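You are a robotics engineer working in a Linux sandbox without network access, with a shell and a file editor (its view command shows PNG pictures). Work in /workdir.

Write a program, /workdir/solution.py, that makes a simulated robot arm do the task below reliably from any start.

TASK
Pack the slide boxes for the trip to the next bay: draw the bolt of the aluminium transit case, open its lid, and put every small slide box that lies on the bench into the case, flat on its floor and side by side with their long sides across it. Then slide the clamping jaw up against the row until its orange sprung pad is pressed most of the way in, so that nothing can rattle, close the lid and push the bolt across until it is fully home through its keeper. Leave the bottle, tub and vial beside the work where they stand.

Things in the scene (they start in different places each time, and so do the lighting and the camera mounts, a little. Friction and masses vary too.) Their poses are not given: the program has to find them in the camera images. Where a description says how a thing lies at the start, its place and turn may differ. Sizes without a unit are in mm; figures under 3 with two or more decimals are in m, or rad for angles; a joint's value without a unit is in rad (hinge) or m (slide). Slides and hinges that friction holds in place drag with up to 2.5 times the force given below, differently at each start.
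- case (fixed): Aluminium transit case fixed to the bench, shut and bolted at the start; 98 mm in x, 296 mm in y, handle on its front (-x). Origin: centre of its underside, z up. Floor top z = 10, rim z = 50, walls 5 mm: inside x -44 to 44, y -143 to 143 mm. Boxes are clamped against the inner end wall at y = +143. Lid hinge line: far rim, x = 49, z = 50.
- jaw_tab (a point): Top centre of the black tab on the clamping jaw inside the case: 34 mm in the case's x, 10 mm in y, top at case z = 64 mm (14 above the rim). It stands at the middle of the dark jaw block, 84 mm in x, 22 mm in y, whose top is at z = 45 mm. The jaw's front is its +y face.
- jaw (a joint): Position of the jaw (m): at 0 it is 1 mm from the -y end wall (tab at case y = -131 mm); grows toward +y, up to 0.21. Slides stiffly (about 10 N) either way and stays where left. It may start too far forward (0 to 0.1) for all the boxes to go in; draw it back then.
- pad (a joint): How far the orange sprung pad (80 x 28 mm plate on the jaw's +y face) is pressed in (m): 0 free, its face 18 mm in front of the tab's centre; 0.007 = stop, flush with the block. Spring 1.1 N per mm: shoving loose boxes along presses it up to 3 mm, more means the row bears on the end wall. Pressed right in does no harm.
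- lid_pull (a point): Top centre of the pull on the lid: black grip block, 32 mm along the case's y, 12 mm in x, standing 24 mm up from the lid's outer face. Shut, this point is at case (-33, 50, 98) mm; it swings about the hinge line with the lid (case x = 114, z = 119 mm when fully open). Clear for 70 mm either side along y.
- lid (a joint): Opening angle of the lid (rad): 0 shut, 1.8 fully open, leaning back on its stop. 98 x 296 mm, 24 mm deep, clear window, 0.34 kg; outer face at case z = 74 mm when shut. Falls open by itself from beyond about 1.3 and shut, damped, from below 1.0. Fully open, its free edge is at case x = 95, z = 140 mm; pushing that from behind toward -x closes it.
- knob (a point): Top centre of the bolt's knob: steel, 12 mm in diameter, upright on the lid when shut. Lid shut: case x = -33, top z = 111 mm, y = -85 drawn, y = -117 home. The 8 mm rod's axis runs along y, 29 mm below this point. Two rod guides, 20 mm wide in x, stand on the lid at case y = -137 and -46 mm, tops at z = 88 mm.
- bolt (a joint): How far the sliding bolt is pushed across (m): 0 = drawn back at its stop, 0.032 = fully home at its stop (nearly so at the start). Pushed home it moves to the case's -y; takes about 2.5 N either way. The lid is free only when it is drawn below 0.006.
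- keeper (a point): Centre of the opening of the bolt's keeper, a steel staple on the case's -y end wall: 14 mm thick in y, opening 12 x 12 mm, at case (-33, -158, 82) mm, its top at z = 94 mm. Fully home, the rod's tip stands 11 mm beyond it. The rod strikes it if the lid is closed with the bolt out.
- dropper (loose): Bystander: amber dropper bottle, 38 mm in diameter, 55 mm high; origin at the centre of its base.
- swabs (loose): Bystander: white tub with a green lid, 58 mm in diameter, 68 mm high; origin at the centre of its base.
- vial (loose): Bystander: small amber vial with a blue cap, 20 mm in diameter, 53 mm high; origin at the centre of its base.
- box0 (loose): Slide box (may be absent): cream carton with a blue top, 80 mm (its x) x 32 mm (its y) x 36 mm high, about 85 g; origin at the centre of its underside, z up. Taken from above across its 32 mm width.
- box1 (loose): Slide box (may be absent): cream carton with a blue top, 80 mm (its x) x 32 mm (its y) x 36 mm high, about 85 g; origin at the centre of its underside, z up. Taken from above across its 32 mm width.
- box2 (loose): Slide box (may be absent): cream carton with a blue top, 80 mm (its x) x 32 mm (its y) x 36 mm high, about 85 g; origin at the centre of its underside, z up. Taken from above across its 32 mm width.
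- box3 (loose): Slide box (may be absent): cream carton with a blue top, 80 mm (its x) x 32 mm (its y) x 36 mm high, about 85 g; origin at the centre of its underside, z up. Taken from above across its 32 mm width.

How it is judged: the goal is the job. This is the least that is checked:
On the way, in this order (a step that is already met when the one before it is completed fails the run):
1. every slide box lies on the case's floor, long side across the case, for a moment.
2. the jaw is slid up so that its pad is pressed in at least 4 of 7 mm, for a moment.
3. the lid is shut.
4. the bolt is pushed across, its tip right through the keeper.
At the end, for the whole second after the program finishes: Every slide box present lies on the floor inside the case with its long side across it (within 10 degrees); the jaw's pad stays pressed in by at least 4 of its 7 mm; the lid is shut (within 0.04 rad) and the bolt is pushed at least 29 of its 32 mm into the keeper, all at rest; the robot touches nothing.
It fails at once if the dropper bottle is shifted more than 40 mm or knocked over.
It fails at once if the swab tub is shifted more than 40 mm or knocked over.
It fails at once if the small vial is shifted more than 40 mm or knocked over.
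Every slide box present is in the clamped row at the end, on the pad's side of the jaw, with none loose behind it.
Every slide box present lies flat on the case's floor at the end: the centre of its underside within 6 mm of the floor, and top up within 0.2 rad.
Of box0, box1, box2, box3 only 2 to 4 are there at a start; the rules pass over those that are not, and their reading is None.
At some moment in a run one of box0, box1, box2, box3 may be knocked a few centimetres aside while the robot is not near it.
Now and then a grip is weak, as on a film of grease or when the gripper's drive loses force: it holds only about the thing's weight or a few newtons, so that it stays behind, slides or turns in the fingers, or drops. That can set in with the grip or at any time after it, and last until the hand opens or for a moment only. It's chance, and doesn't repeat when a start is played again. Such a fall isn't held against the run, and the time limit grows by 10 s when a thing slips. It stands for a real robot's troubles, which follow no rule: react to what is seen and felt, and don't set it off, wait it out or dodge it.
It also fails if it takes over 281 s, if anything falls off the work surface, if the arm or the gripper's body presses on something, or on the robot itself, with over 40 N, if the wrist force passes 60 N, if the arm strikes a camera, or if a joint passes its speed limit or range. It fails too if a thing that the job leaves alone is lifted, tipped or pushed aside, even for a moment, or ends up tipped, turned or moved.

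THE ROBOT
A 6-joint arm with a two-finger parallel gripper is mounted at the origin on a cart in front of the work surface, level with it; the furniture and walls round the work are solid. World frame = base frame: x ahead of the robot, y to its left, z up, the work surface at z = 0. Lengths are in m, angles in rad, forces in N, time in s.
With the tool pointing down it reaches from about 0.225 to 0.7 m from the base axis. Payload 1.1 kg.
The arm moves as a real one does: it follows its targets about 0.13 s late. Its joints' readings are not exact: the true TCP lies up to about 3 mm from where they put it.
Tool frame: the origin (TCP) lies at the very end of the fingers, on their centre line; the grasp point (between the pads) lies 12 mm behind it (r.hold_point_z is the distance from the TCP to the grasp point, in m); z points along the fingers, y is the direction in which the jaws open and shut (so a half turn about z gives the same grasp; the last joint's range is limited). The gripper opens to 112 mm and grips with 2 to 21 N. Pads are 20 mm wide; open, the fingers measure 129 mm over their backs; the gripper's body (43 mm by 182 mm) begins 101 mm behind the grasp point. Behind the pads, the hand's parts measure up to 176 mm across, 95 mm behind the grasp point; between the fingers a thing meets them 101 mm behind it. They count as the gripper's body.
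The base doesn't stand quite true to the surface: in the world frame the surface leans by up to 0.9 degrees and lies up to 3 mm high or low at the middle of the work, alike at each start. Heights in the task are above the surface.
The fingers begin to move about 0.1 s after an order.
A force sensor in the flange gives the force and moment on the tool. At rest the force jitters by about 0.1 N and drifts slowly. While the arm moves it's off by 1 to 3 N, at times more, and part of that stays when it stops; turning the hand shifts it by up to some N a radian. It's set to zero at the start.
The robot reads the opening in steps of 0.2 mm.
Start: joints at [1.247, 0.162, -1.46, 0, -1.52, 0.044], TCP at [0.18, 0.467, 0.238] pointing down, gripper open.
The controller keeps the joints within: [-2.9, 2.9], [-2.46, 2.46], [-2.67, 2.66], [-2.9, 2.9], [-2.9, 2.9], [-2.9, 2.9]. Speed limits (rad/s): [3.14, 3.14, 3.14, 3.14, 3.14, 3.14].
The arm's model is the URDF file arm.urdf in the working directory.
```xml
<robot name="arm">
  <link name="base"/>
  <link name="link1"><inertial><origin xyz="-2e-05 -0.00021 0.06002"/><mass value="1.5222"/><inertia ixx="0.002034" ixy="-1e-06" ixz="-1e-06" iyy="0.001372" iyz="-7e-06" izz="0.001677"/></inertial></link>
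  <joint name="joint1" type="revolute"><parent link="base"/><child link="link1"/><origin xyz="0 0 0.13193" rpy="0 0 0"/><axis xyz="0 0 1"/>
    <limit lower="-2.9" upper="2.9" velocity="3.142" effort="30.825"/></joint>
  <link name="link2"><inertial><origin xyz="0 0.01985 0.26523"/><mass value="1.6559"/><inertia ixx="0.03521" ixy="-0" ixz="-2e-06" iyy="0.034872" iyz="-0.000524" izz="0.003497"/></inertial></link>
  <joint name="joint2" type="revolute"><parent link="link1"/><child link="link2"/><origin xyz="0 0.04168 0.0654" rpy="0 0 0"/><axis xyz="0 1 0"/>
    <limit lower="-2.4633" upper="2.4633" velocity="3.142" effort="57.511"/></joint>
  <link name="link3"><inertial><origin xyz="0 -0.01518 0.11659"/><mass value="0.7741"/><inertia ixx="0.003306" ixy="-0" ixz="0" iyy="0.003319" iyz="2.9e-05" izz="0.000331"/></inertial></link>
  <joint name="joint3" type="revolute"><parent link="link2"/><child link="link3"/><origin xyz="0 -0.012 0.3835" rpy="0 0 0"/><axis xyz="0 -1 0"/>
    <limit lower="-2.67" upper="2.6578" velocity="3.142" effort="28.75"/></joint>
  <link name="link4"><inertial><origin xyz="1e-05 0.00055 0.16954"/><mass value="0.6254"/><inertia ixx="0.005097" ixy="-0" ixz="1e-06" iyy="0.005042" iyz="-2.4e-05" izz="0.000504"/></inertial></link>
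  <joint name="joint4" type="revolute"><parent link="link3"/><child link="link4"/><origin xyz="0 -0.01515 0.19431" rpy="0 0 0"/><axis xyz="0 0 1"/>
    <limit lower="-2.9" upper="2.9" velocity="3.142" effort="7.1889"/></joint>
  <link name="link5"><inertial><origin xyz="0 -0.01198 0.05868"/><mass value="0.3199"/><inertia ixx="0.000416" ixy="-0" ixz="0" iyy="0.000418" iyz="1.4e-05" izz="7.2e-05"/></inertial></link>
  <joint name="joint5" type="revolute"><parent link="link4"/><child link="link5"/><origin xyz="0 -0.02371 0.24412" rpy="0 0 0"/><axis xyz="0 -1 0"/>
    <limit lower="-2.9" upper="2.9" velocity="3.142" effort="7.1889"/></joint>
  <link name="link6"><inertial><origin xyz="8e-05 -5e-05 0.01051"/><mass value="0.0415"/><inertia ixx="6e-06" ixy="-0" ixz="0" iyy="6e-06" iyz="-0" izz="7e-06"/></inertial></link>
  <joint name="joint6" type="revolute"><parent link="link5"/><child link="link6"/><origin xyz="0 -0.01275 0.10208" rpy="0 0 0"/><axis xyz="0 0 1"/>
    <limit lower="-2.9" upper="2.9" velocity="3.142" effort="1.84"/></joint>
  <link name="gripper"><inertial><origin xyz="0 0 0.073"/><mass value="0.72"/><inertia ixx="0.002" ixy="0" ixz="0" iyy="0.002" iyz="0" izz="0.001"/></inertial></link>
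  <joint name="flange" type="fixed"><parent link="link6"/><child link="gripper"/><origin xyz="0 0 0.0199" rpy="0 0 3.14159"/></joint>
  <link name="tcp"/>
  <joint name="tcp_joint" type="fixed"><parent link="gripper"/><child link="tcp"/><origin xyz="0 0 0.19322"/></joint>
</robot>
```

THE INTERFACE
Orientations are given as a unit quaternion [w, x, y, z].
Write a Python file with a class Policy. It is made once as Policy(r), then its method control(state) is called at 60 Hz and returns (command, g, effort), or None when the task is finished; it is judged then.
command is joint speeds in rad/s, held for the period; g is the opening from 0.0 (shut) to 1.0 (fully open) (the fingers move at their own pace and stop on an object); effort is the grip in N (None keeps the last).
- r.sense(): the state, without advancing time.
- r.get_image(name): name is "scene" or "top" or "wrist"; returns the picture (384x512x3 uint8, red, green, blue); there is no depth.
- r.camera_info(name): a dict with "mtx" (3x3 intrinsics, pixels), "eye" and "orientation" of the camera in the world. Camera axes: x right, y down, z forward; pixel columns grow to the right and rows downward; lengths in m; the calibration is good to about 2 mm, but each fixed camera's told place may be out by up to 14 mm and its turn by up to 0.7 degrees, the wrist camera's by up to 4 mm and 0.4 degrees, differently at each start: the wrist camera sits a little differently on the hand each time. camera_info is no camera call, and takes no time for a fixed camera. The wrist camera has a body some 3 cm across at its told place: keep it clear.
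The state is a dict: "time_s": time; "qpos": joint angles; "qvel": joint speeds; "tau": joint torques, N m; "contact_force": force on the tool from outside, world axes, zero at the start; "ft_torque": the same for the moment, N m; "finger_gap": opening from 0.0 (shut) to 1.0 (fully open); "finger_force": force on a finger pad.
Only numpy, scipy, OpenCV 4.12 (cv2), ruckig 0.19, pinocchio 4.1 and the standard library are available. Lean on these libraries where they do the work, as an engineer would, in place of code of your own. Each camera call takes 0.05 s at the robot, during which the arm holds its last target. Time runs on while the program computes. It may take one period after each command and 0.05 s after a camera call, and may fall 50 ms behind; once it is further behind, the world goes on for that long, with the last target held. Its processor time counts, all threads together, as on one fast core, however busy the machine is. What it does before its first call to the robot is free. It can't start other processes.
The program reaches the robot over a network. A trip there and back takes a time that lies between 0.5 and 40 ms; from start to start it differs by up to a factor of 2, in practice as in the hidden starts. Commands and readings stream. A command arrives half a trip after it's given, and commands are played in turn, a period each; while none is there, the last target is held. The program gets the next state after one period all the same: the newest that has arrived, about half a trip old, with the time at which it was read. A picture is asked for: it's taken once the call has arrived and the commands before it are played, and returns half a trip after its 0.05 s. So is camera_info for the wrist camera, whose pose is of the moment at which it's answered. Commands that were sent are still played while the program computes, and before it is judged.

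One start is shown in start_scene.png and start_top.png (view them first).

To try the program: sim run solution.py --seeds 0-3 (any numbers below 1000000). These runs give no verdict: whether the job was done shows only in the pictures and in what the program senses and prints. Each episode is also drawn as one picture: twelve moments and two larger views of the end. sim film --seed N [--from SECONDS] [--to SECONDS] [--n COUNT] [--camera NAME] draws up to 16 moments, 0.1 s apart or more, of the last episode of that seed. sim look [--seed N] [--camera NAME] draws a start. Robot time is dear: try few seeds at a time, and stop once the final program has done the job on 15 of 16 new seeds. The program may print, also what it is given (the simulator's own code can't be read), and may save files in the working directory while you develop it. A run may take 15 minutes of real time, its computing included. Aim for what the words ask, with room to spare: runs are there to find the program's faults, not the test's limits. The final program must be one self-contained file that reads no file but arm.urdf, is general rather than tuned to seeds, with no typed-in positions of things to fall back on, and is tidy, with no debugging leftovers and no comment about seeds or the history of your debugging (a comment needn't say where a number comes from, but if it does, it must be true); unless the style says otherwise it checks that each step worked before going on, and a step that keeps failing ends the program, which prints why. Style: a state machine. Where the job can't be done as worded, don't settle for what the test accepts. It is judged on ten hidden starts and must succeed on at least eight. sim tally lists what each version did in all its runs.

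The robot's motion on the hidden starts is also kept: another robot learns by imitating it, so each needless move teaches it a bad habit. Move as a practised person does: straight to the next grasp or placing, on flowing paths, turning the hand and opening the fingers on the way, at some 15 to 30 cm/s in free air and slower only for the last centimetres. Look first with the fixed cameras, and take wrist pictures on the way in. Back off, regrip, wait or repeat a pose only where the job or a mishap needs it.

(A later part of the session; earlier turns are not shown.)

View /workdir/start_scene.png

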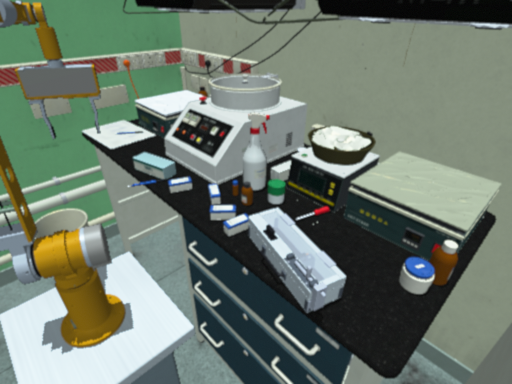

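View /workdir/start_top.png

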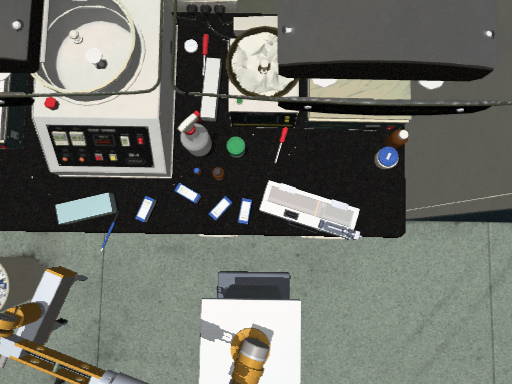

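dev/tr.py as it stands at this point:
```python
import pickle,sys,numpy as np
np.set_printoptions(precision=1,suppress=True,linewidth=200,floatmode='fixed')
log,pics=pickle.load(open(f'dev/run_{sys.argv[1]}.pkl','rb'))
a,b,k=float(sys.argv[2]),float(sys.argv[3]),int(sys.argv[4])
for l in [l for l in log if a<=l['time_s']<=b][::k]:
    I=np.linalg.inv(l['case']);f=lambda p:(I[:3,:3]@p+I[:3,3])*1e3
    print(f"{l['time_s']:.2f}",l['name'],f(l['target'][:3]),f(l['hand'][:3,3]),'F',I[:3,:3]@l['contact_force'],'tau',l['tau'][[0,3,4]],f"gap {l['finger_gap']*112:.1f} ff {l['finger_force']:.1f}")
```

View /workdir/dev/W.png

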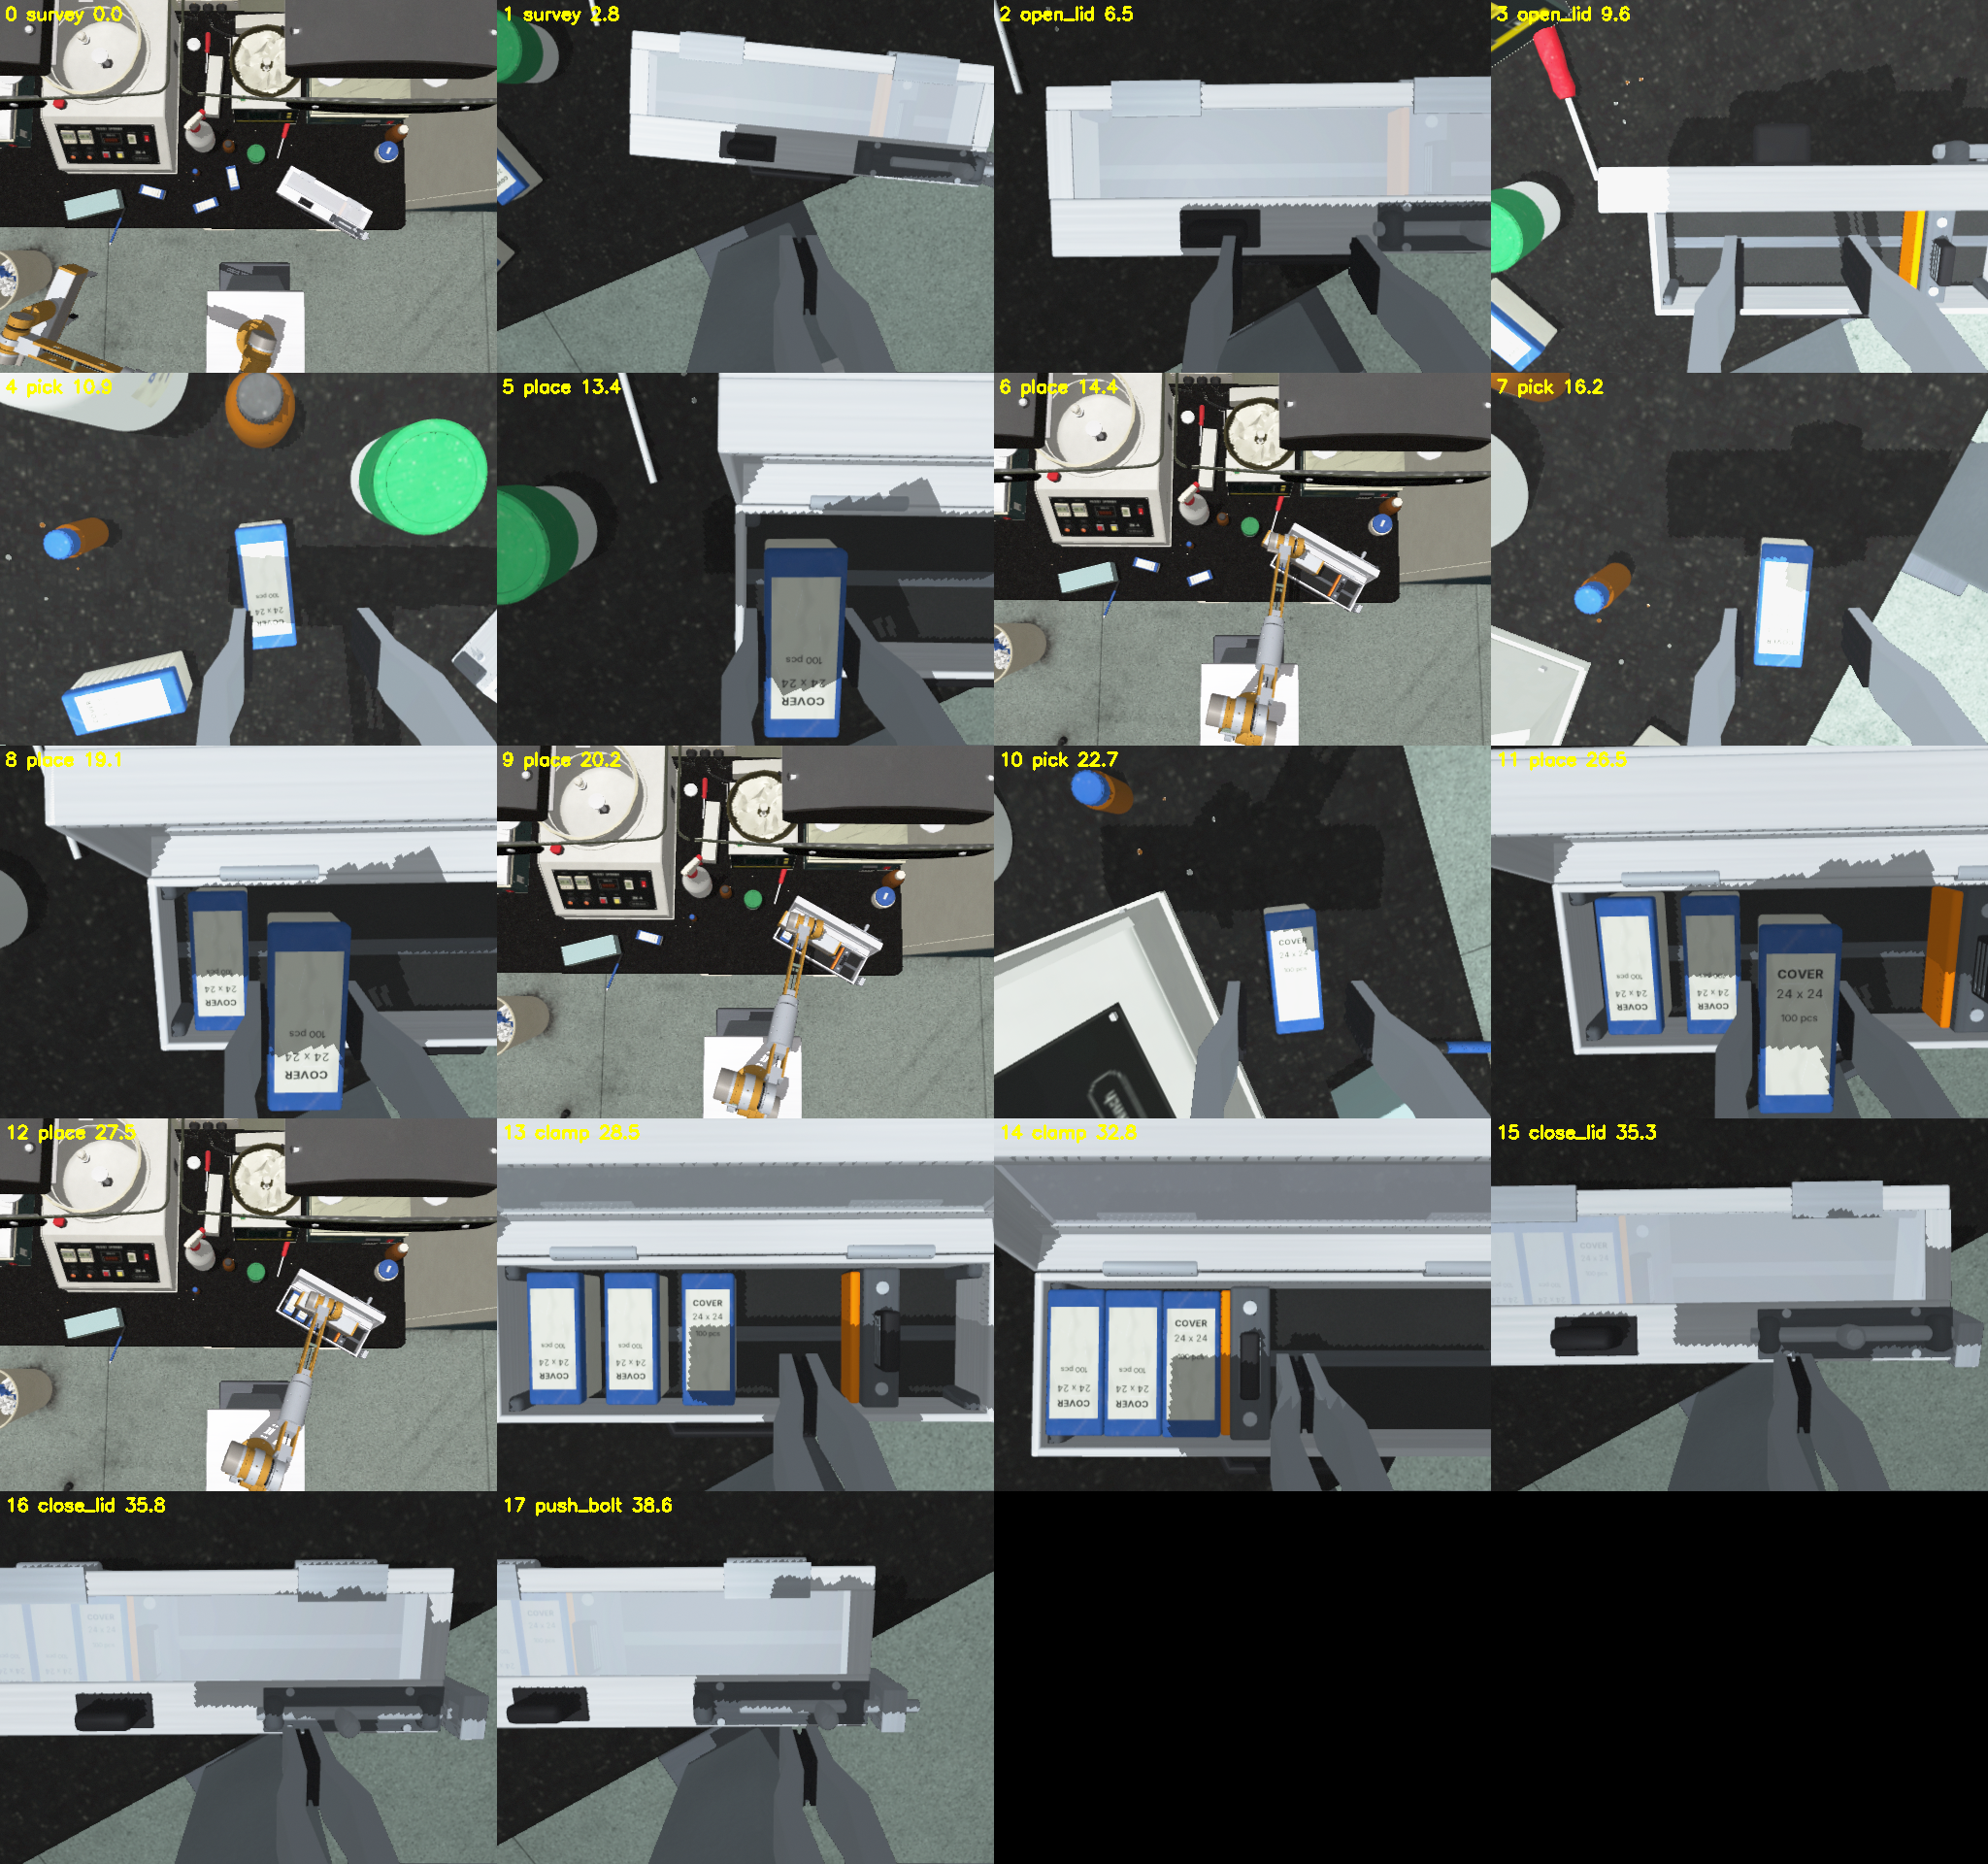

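```bash
cd /workdir; cat > dev/t3.py <<'E'
exec(open('solution.py').read())
import pickle
np.set_printoptions(precision=2,suppress=True,linewidth=200)
def show(T): return np.r_[T[:3,3]*1000,Rotation.from_matrix(T[:3,:3]).as_euler('ZYX',degrees=True)]
log,pics=pickle.load(open('dev/run_38006.pkl','rb'))
RIM=Edges([((-49,-140,50),(-49,140,50),(1,0,0)),((44,-130,50),(44,130,50),(1,0,0)),((-45,148,50),(40,148,50),(0,-1,0)),((-10,-148,50),(40,-148,50),(0,1,0)),((-38,143,50),(38,143,50),(0,1,0))],3)
O=[]
for i,p in enumerate(pics):
    if p['cam']!='wrist':continue
    v=View(p['im'],p['K'],p['pose']);C=p['case'];I=np.linalg.inv(C)
    E=LID_EDGES if i in(1,2,15,16,17) else RIM
    if p['name']=='pick':continue
    T,sh=fit_edges([v],'light',C,E,[.002,.002,.001,.001,.001,.005],(5,2),.1);print(i,p['name'],show(I@T),sh,'hand',show(I@p['shot'])[:3])
    o=p['im'][...,::-1].copy()
    for u in v.project(T,E.points):cv2.circle(o,(int(u[0]+.5),int(u[1]+.5)),0,(0,0,255),-1)
    if p['name']=='place':
        H=np.diag([1.,-1,-1,1])@rigid((0,0,-.011));B,sh=fit_edges([v],'blue',p['shot']@H,BOX_EDGES,[.005,.001,.005,.005,.1,.01],(6,3,2),.05);print('    held',show(np.linalg.inv(p['shot']@H)@B),sh)
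    if i in(13,14):
        for b,s in find_boxes(v,T@rigid((0,0,.01)),np.arange(-.06,.06,.002),np.arange(-.15,.15,.002),.15):
            B,sh=fit_edges([v],'blue',b,BOX_EDGES,[.005,.005,.003,.005,.005,.1],(5,2),.05);print('    box',s,show(np.linalg.inv(T)@B),sh)
    if i in(3,13,14):
        ys=np.arange(-.12,.13,.001);pr=np.percentile(v.plan(v.orange,T,np.arange(-.036,.036,.002),ys,.043),70,axis=0);print(ys[pr>.15]*1000,pr[pr>.15])
    if i in (5,11,13,14):O.append(cv2.resize(o,None,fx=2,fy=2,interpolation=cv2.INTER_CUBIC))
cv2.imwrite('dev/W.png',np.vstack([np.hstack(O[:2]),np.hstack(O[2:])]))
E
python3 dev/t3.py; python3 dev/tr.py 38006 13.0 14.8 4;  python3 dev/tr.py 38006 33 36 6
```

View /workdir/dev/W.png

```text
1 survey [ 0.63 -0.28 -1.99 -0.47  0.   -0.  ] [0.97 1.   0.8  1.   0.06 0.   0.89] hand [-60.51  14.72 236.97]
2 open_lid [-1.29  3.57 -0.15  0.39 -0.   -0.01] [0.92 1.   1.   0.   1.   0.   0.04] hand [-40.09  15.07 125.31]
3 open_lid [-4.2   0.69 -0.43  0.18 -0.01  0.  ] [0.03 1.   1.   0.   0.96] hand [ 60.23  49.76 181.12]
[-70. -69. -68. -67. -66. -65. -64. -63. -62. -61. -60. -59. -58. -57. -56. -55. -54.] [0.75 0.87 0.87 0.87 0.87 0.87 0.87 0.87 0.87 0.87 0.87 0.87 0.87 0.87 0.87 0.83 0.37]
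5 place [-0.41  0.28 -0.96  0.16 -0.   -0.  ] [0.32 1.   0.9  0.   0.31] hand [ -3.14 117.75  89.79]
    held [-1.65  0.05 -3.75 -0.35  2.52  0.02] [1.   1.   1.   0.74]
8 place [-0.61  0.34 -0.85  0.22 -0.   -0.  ] [0.41 1.   1.   0.   1.  ] hand [-4.83 72.2  88.14]
    held [-1.68 -0.01 -3.84 -0.28  1.9   0.07] [1.   1.   1.   0.74]
11 place [-0.97  0.42 -0.84  0.3  -0.01  0.01] [0.51 1.   1.   0.   1.  ] hand [-2.99 26.86 89.5 ]
    held [-2.41 -0.02 -3.31 -0.42  2.    0.05] [1.   1.   1.   0.74]
13 clamp [-1.38 -1.22  0.36  0.23 -0.   -0.01] [0.69 1.   0.   0.   1.  ] hand [-11.34 -27.92 105.6 ]
    box 0.3759419 [  0.33 113.67   7.39   0.18  -0.03  -0.01] [1.   1.   0.03 1.  ]
    box 0.3751154 [ 0.07 66.26  9.38 -0.57 -0.03  0.08] [0.93 1.   0.79 0.59]
    box 0.33200034 [-0.57 21.17  7.48 -0.04 -0.01  0.02] [1. 1. 1. 1.]
[-70. -69. -68. -67. -66. -65. -64. -63. -62. -61. -60. -59.] [0.45 0.86 0.87 0.87 0.87 0.87 0.8  0.79 0.8  0.8  0.8  0.6 ]
14 clamp [-0.91  0.44  0.21  0.35 -0.   -0.  ] [0.59 1.   1.   0.   1.  ] hand [-2.67 12.29 83.39]
    box 0.3788783 [  0.35 125.33   8.95 177.95  -0.    -0.01] [1.   0.73 0.13 0.33]
    box 0.37820458 [  -0.04   94.21    7.42 -179.98    0.01    0.01] [0.93 1.   0.   0.77]
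    box 0.32569438 [-0.55 64.27  7.25  0.04 -0.01 -0.01] [0.93 0.93 1.   0.  ]
[44. 45. 46. 47. 48.] [0.87 0.87 0.87 0.87 0.86]
15 close_lid [-1.84 -1.7   0.38  0.28 -0.    0.  ] [1.   0.   0.   0.   0.   0.21 0.5 ] hand [-31.36 -53.83 139.6 ]
16 close_lid [-1.66  0.26  0.07  0.25 -0.    0.  ] [1.   1.   0.   1.   0.   0.58 0.56] hand [-32.25 -55.57 140.23]
17 push_bolt [-1.89  0.55  0.38  0.22 -0.   -0.  ] [1.   1.   0.   1.   0.   0.79 0.72] hand [-33.9  -96.14 148.37]
13.00 place [-22.1 165.9  91.8] [-37.2 205.4  91.8] F [ 7.6 -2.5 -0.6] tau [-0.5 -0.6  0.1] gap 31.6 ff 13.9
13.07 place [-14.9 148.7  91.8] [-29.6 187.4  91.8] F [ 7.4 -1.6 -0.7] tau [-0.5 -0.6  0.1] gap 31.6 ff 13.9
13.13 place [ -8.4 133.0  91.9] [-21.8 168.9  91.9] F [ 7.7 -3.7 -0.2] tau [ 0.2 -0.4  0.1] gap 31.6 ff 13.9
13.20 place [ -3.6 121.6  91.9] [-15.0 152.0  91.9] F [ 7.5 -3.4 -0.3] tau [-0.3 -0.4 -0.1] gap 31.6 ff 13.9
13.27 place [ -0.9 115.1  90.0] [ -9.4 136.6  91.9] F [ 7.2 -4.1 -0.9] tau [ 0.3 -0.4 -0.2] gap 31.6 ff 13.9
13.33 place [ -0.0 113.1  84.8] [ -5.5 124.7  91.6] F [ 7.9 -4.8 -0.5] tau [ 0.5 -0.4  0.1] gap 31.6 ff 13.9
13.47 place [  0.0 113.0  78.7] [ -1.2 114.3  87.2] F [ 7.4 -4.7 -0.6] tau [ 0.0 -0.4  0.1] gap 31.6 ff 13.9
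13.53 place [  0.0 113.0  71.7] [  1.1 113.8  84.7] F [ 7.4 -4.1 -0.3] tau [-0.3 -0.4  0.1] gap 31.6 ff 13.9
13.60 place [  0.0 113.0  64.8] [  2.3 114.0  80.3] F [ 8.1 -4.6 -0.0] tau [-0.4 -0.4  0.1] gap 31.6 ff 13.9
13.67 place [  0.0 113.0  58.8] [  1.5 113.8  73.8] F [ 8.1 -4.4 -0.3] tau [-0.3 -0.4  0.1] gap 31.6 ff 13.9
13.73 place [  0.0 113.0  52.8] [  0.8 113.6  66.9] F [ 8.0 -4.4 -0.2] tau [-0.2 -0.4  0.1] gap 31.6 ff 13.9
13.80 place [  0.0 113.0  46.8] [  0.5 113.4  60.3] F [ 8.0 -5.3  0.1] tau [-0.2 -0.5  0.1] gap 31.6 ff 13.9
13.87 place [  0.0 113.0  40.8] [  0.3 113.4  54.1] F [ 7.5 -4.8 -0.0] tau [-0.3 -0.5  0.1] gap 31.6 ff 13.9
13.93 place [  0.0 113.0  34.8] [  0.3 113.4  48.0] F [ 7.7 -5.0 -0.2] tau [-0.4 -0.5  0.1] gap 31.6 ff 13.9
14.00 place [  0.0 113.0  28.8] [  0.2 113.4  41.9] F [ 7.8 -4.2  0.2] tau [-0.4 -0.5  0.1] gap 31.6 ff 13.9
14.07 place [  0.0 113.0  23.4] [  0.2 113.4  35.9] F [ 7.8 -4.3  0.0] tau [-0.5 -0.5  0.1] gap 31.6 ff 13.9
14.13 place [  0.0 113.0  21.1] [  0.1 113.4  30.0] F [ 7.9 -4.5 -0.6] tau [-0.5 -0.5  0.1] gap 31.6 ff 13.9
14.20 place [  0.0 113.0  21.0] [ -0.3 113.1  25.1] F [ 8.0 -4.5 -0.8] tau [-0.4 -0.6  0.1] gap 31.6 ff 13.9
14.27 place [  0.0 113.0  21.0] [ -0.4 113.0  22.6] F [ 7.4 -5.0  1.2] tau [-0.4 -0.6  0.1] gap 31.6 ff 13.9
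14.33 place [  0.0 113.0  21.0] [ -0.2 112.9  22.6] F [ 7.5 -4.7  2.2] tau [-0.4 -0.5  0.1] gap 31.6 ff 13.9
14.40 place [  0.0 113.0  21.0] [ -0.1 113.0  22.2] F [ 8.3 -4.8  0.1] tau [-0.5 -0.5  0.1] gap 33.8 ff 0.0
14.53 place [  0.0 113.0  21.1] [  0.5 113.1  21.7] F [ 8.1 -4.6  0.6] tau [-0.4 -0.5  0.1] gap 36.9 ff 0.0
14.60 place [  0.0 113.0  23.0] [  0.8 113.2  21.6] F [ 7.8 -4.5  0.4] tau [-0.4 -0.4  0.1] gap 36.9 ff 0.0
14.67 place [  0.0 113.0  29.7] [  0.7 113.1  21.6] F [ 8.2 -4.8  0.5] tau [-0.5 -0.4 -0.2] gap 36.9 ff 0.0
14.73 place [  0.0 113.0  41.6] [ -1.5 112.4  22.1] F [ 8.2 -4.7 -0.7] tau [-0.4 -0.4 -0.2] gap 36.9 ff 0.0
14.80 place [  0.0 113.0  57.2] [ -4.0 111.6  27.1] F [ 8.0 -4.8 -1.3] tau [-0.4 -0.4 -0.1] gap 36.9 ff 0.0
33.01 close_lid [ 11.3  -1.4 142.7] [  0.4   4.3 122.8] F [ 7.4 -4.8  0.4] tau [-0.6 -0.2  0.1] gap 0.5 ff 0.0
33.11 close_lid [ 25.2  -3.1 158.3] [  6.7   2.4 136.2] F [ 7.5 -3.9  0.2] tau [-0.5 -0.2  0.0] gap 0.5 ff 0.0
33.21 close_lid [ 38.2  -4.5 170.6] [ 18.4   0.5 150.9] F [ 8.3 -3.2 -0.1] tau [-0.5 -0.2 -0.1] gap 0.5 ff 0.0
33.31 close_lid [ 53.9  -5.0 173.9] [ 31.9  -2.0 164.5] F [ 7.7 -4.1  0.3] tau [-0.0 -0.1 -0.1] gap 0.5 ff 0.0
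33.41 close_lid [ 76.2  -5.0 172.6] [ 46.9  -2.6 171.5] F [ 7.5 -4.6  0.3] tau [-0.5 -0.1 -0.1] gap 0.5 ff 0.0
33.51 close_lid [ 99.1  -5.0 171.1] [ 66.3  -2.8 172.6] F [ 6.6 -4.4  0.5] tau [-0.5 -0.1 -0.1] gap 0.5 ff 0.0
33.61 close_lid [112.3  -5.0 167.0] [ 89.0  -2.7 171.3] F [ 8.0 -3.9  0.6] tau [-0.4 -0.1 -0.2] gap 0.5 ff 0.0
33.71 close_lid [115.0  -5.0 154.4] [106.3  -2.7 168.0] F [ 8.6 -4.3  0.9] tau [-0.3 -0.1 -0.2] gap 0.5 ff 0.0
33.81 close_lid [115.0  -5.0 139.5] [112.8  -2.9 158.7] F [ 8.6 -4.2  0.8] tau [-0.4 -0.1  0.1] gap 0.5 ff 0.0
33.91 close_lid [114.9  -5.0 129.4] [116.2  -3.3 147.4] F [ 8.6 -4.7  1.3] tau [-0.5 -0.2  0.1] gap 0.5 ff 0.0
34.01 close_lid [110.3  -5.0 128.0] [115.7  -3.9 135.4] F [ 8.5 -4.6  0.5] tau [-0.4 -0.2  0.1] gap 0.5 ff 0.0
34.11 close_lid [ 96.9  -5.0 128.0] [112.2  -4.5 128.6] F [ 8.9 -4.4  0.4] tau [-0.3 -0.2 -0.0] gap 0.5 ff 0.0
34.21 close_lid [ 81.9  -5.0 128.0] [102.9  -5.2 126.2] F [13.5 -4.1 -1.2] tau [ 0.7 -0.2 -0.9] gap 0.5 ff 0.4
34.31 close_lid [ 66.9  -5.0 128.0] [ 93.5  -5.1 130.3] F [12.8 -4.2  4.1] tau [ 0.5 -0.2 -1.1] gap 0.5 ff 2.3
34.41 close_lid [ 51.9  -5.0 128.0] [ 80.1  -5.2 132.5] F [12.4 -4.4  4.5] tau [ 0.6 -0.2 -1.0] gap 0.5 ff 2.2
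34.51 close_lid [ 36.9  -5.0 128.0] [ 65.5  -5.3 133.4] F [12.0 -4.1  6.2] tau [ 0.5 -0.2 -0.8] gap 0.5 ff 2.3
34.61 close_lid [ 23.0  -5.8 128.2] [ 49.4  -5.3 133.0] F [10.5 -4.9  4.4] tau [ 0.5 -0.2 -0.5] gap 0.5 ff 1.8
34.71 close_lid [ 12.3 -12.3 129.8] [ 32.9  -5.3 129.9] F [10.4 -4.7 -0.4] tau [-0.7 -0.2 -0.4] gap 0.5 ff 0.7
34.81 close_lid [  1.6 -22.4 132.2] [ 18.4  -7.1 128.9] F [ 8.5 -2.8  0.1] tau [-1.6 -0.4  0.1] gap 0.5 ff 0.1
34.91 close_lid [ -9.2 -32.5 134.6] [  6.9 -15.7 130.3] F [ 7.8 -3.8 -0.0] tau [-0.7 -0.4  0.1] gap 0.5 ff 0.0
35.01 close_lid [-19.9 -42.7 137.0] [ -3.8 -25.9 132.8] F [ 8.5 -4.1 -0.7] tau [-0.5 -0.5 -0.2] gap 0.5 ff 0.0
35.11 close_lid [-29.6 -51.8 139.2] [-14.8 -37.0 135.7] F [ 9.0 -3.9 -0.1] tau [-0.5 -0.6 -0.1] gap 0.5 ff 0.0
35.21 close_lid [-32.9 -54.9 140.0] [-25.5 -48.7 138.4] F [ 8.3 -4.1  0.3] tau [-0.5 -0.6 -0.1] gap 0.5 ff 0.0
35.37 close_lid [-33.0 -55.0 140.0] [-33.2 -55.7 140.2] F [ 8.4 -4.1  0.3] tau [-0.4 -0.2  0.1] gap 0.5 ff 0.0
35.47 close_lid [-33.0 -55.0 140.0] [-33.5 -55.9 140.3] F [ 8.3 -4.8  0.0] tau [-0.2 -0.1  0.1] gap 0.5 ff 0.0
35.57 close_lid [-33.0 -55.0 140.0] [-33.1 -55.9 140.2] F [ 8.3 -4.6  0.0] tau [ 0.3 -0.1  0.1] gap 0.5 ff 0.0
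35.67 close_lid [-33.0 -55.0 140.0] [-32.0 -55.9 140.2] F [ 8.1 -4.5  0.2] tau [ 0.7 -0.1  0.0] gap 0.5 ff 0.0
35.77 close_lid [-33.0 -55.0 140.0] [-32.0 -55.8 140.2] F [ 8.0 -4.8  0.0] tau [ 0.6 -0.1 -0.1] gap 0.5 ff 0.0
35.93 push_bolt [-33.0 -55.1 139.8] [-32.4 -55.4 140.2] F [ 7.7 -4.8  0.1] tau [ 0.6 -0.1 -0.1] gap 0.5 ff 0.0
```

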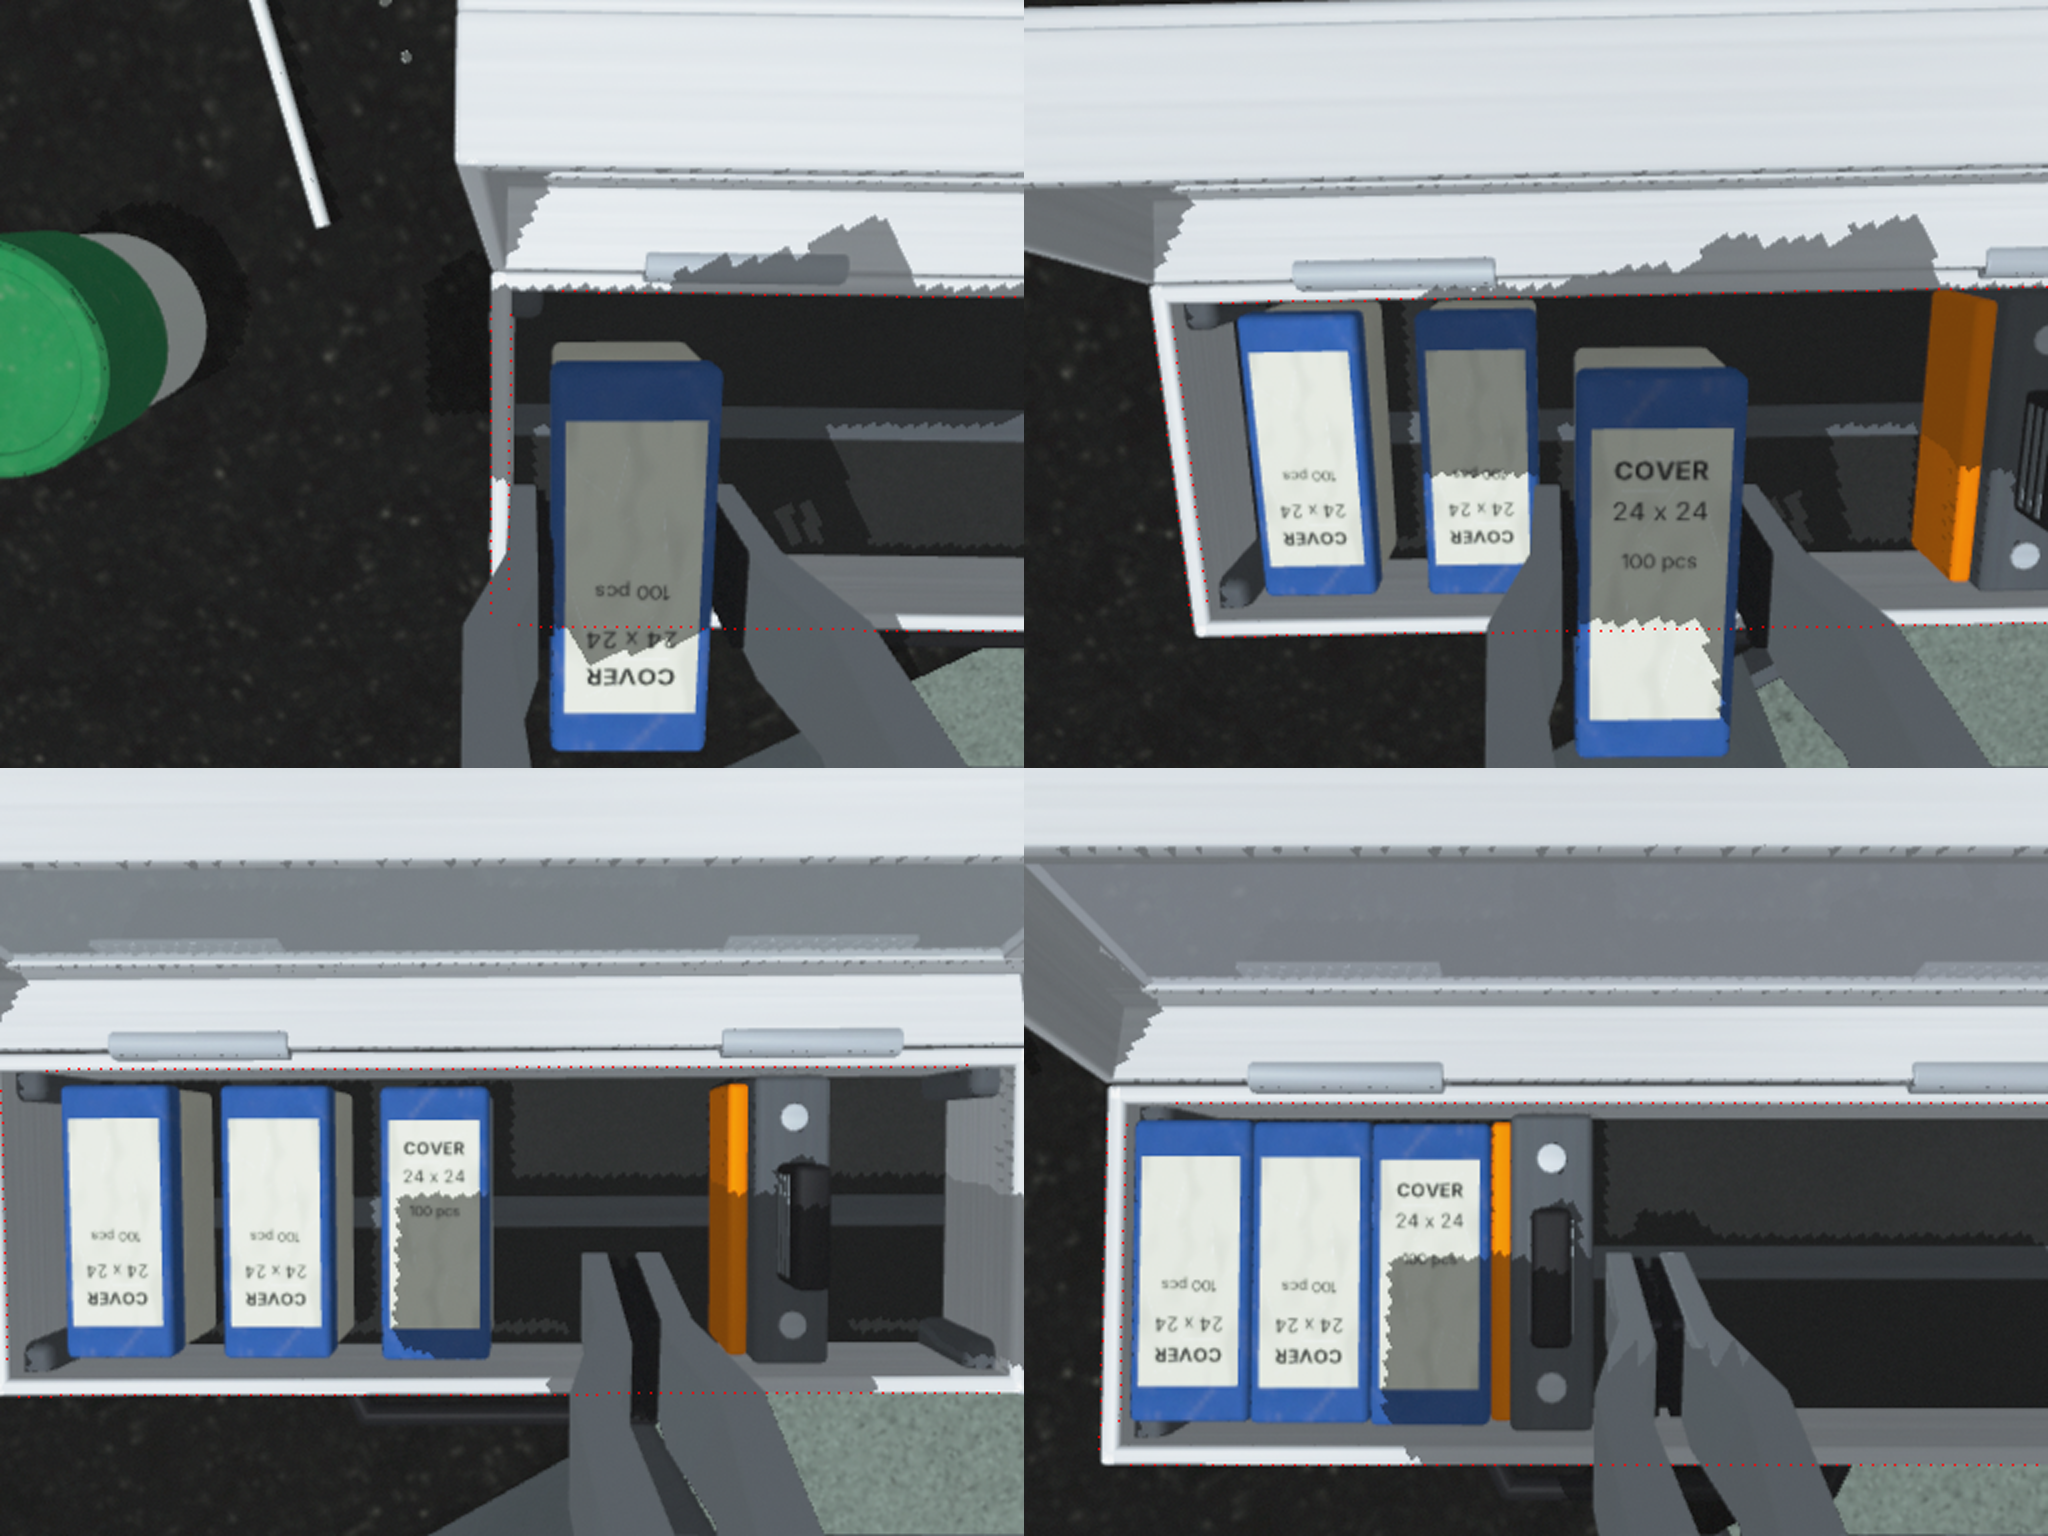

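```bash
cd /workdir; cat > dev/t4.py <<'E'
exec(open('dev/t3.py').read().split('O=[]')[0])
for i,ys in((13,(113.6,66.5,21)),(14,(126,95,64))):
    p=pics[i];v=View(p['im'],p['K'],p['pose'])
    T,sh=fit_edges([v],'light',p['case'],RIM,[.002,.002,.001,.001,.001,.005],(5,2),.1)
    for y in ys:
        B=T@rigid((0,y*MM,.01));g=np.arange(-.045,.045,.0001)
        def cr(pr): 
            k=np.where(np.diff((pr>.24).astype(int)))[0];return g[k]*1e3
        a=cr(v.plan(v.blue,B,g,np.arange(-.008,.008,.001),.036).mean(1));b=cr(v.plan(v.blue,B,np.arange(-.02,.02,.001),g,.036).mean(0))
        print(a,np.diff(a),b,np.diff(b))
E
python3 dev/t4.py
```

```text
[-39.  -30.2  30.5  40. ] [ 8.8 60.7  9.5] [-33.1 -31.1 -19.3 -13.6  12.9  14.4] [ 2.  11.8  5.7 26.5  1.5]
[-39.3 -30.5  30.3  39.6] [ 8.8 60.8  9.3] [-32.1 -30.  -16.7 -12.5  14.   16.   27.8  33.5] [ 2.1 13.3  4.2 26.5  2.  11.8  5.7]
[-39.8 -31.4  29.6  39.1] [ 8.4 61.   9.5] [-15.8 -13.2  13.4  15.5  28.8  33. ] [ 2.6 26.6  2.1 13.3  4.2]
[-39.  -30.2  30.4  39.8] [ 8.8 60.6  9.4] [-43.2 -16.7 -11.6  14.8  16.4] [26.5  5.1 26.4  1.6]
[-39.3 -30.5  30.3  39.5] [ 8.8 60.8  9.2] [-43.8 -17.2 -12.2  14.3  19.4] [26.6  5.  26.5  5.1]
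[-39.6 -31.1  29.5  38.9] [ 8.5 60.6  9.4] [-15.2 -12.8  13.8  18.8] [ 2.4 26.6  5. ]
```

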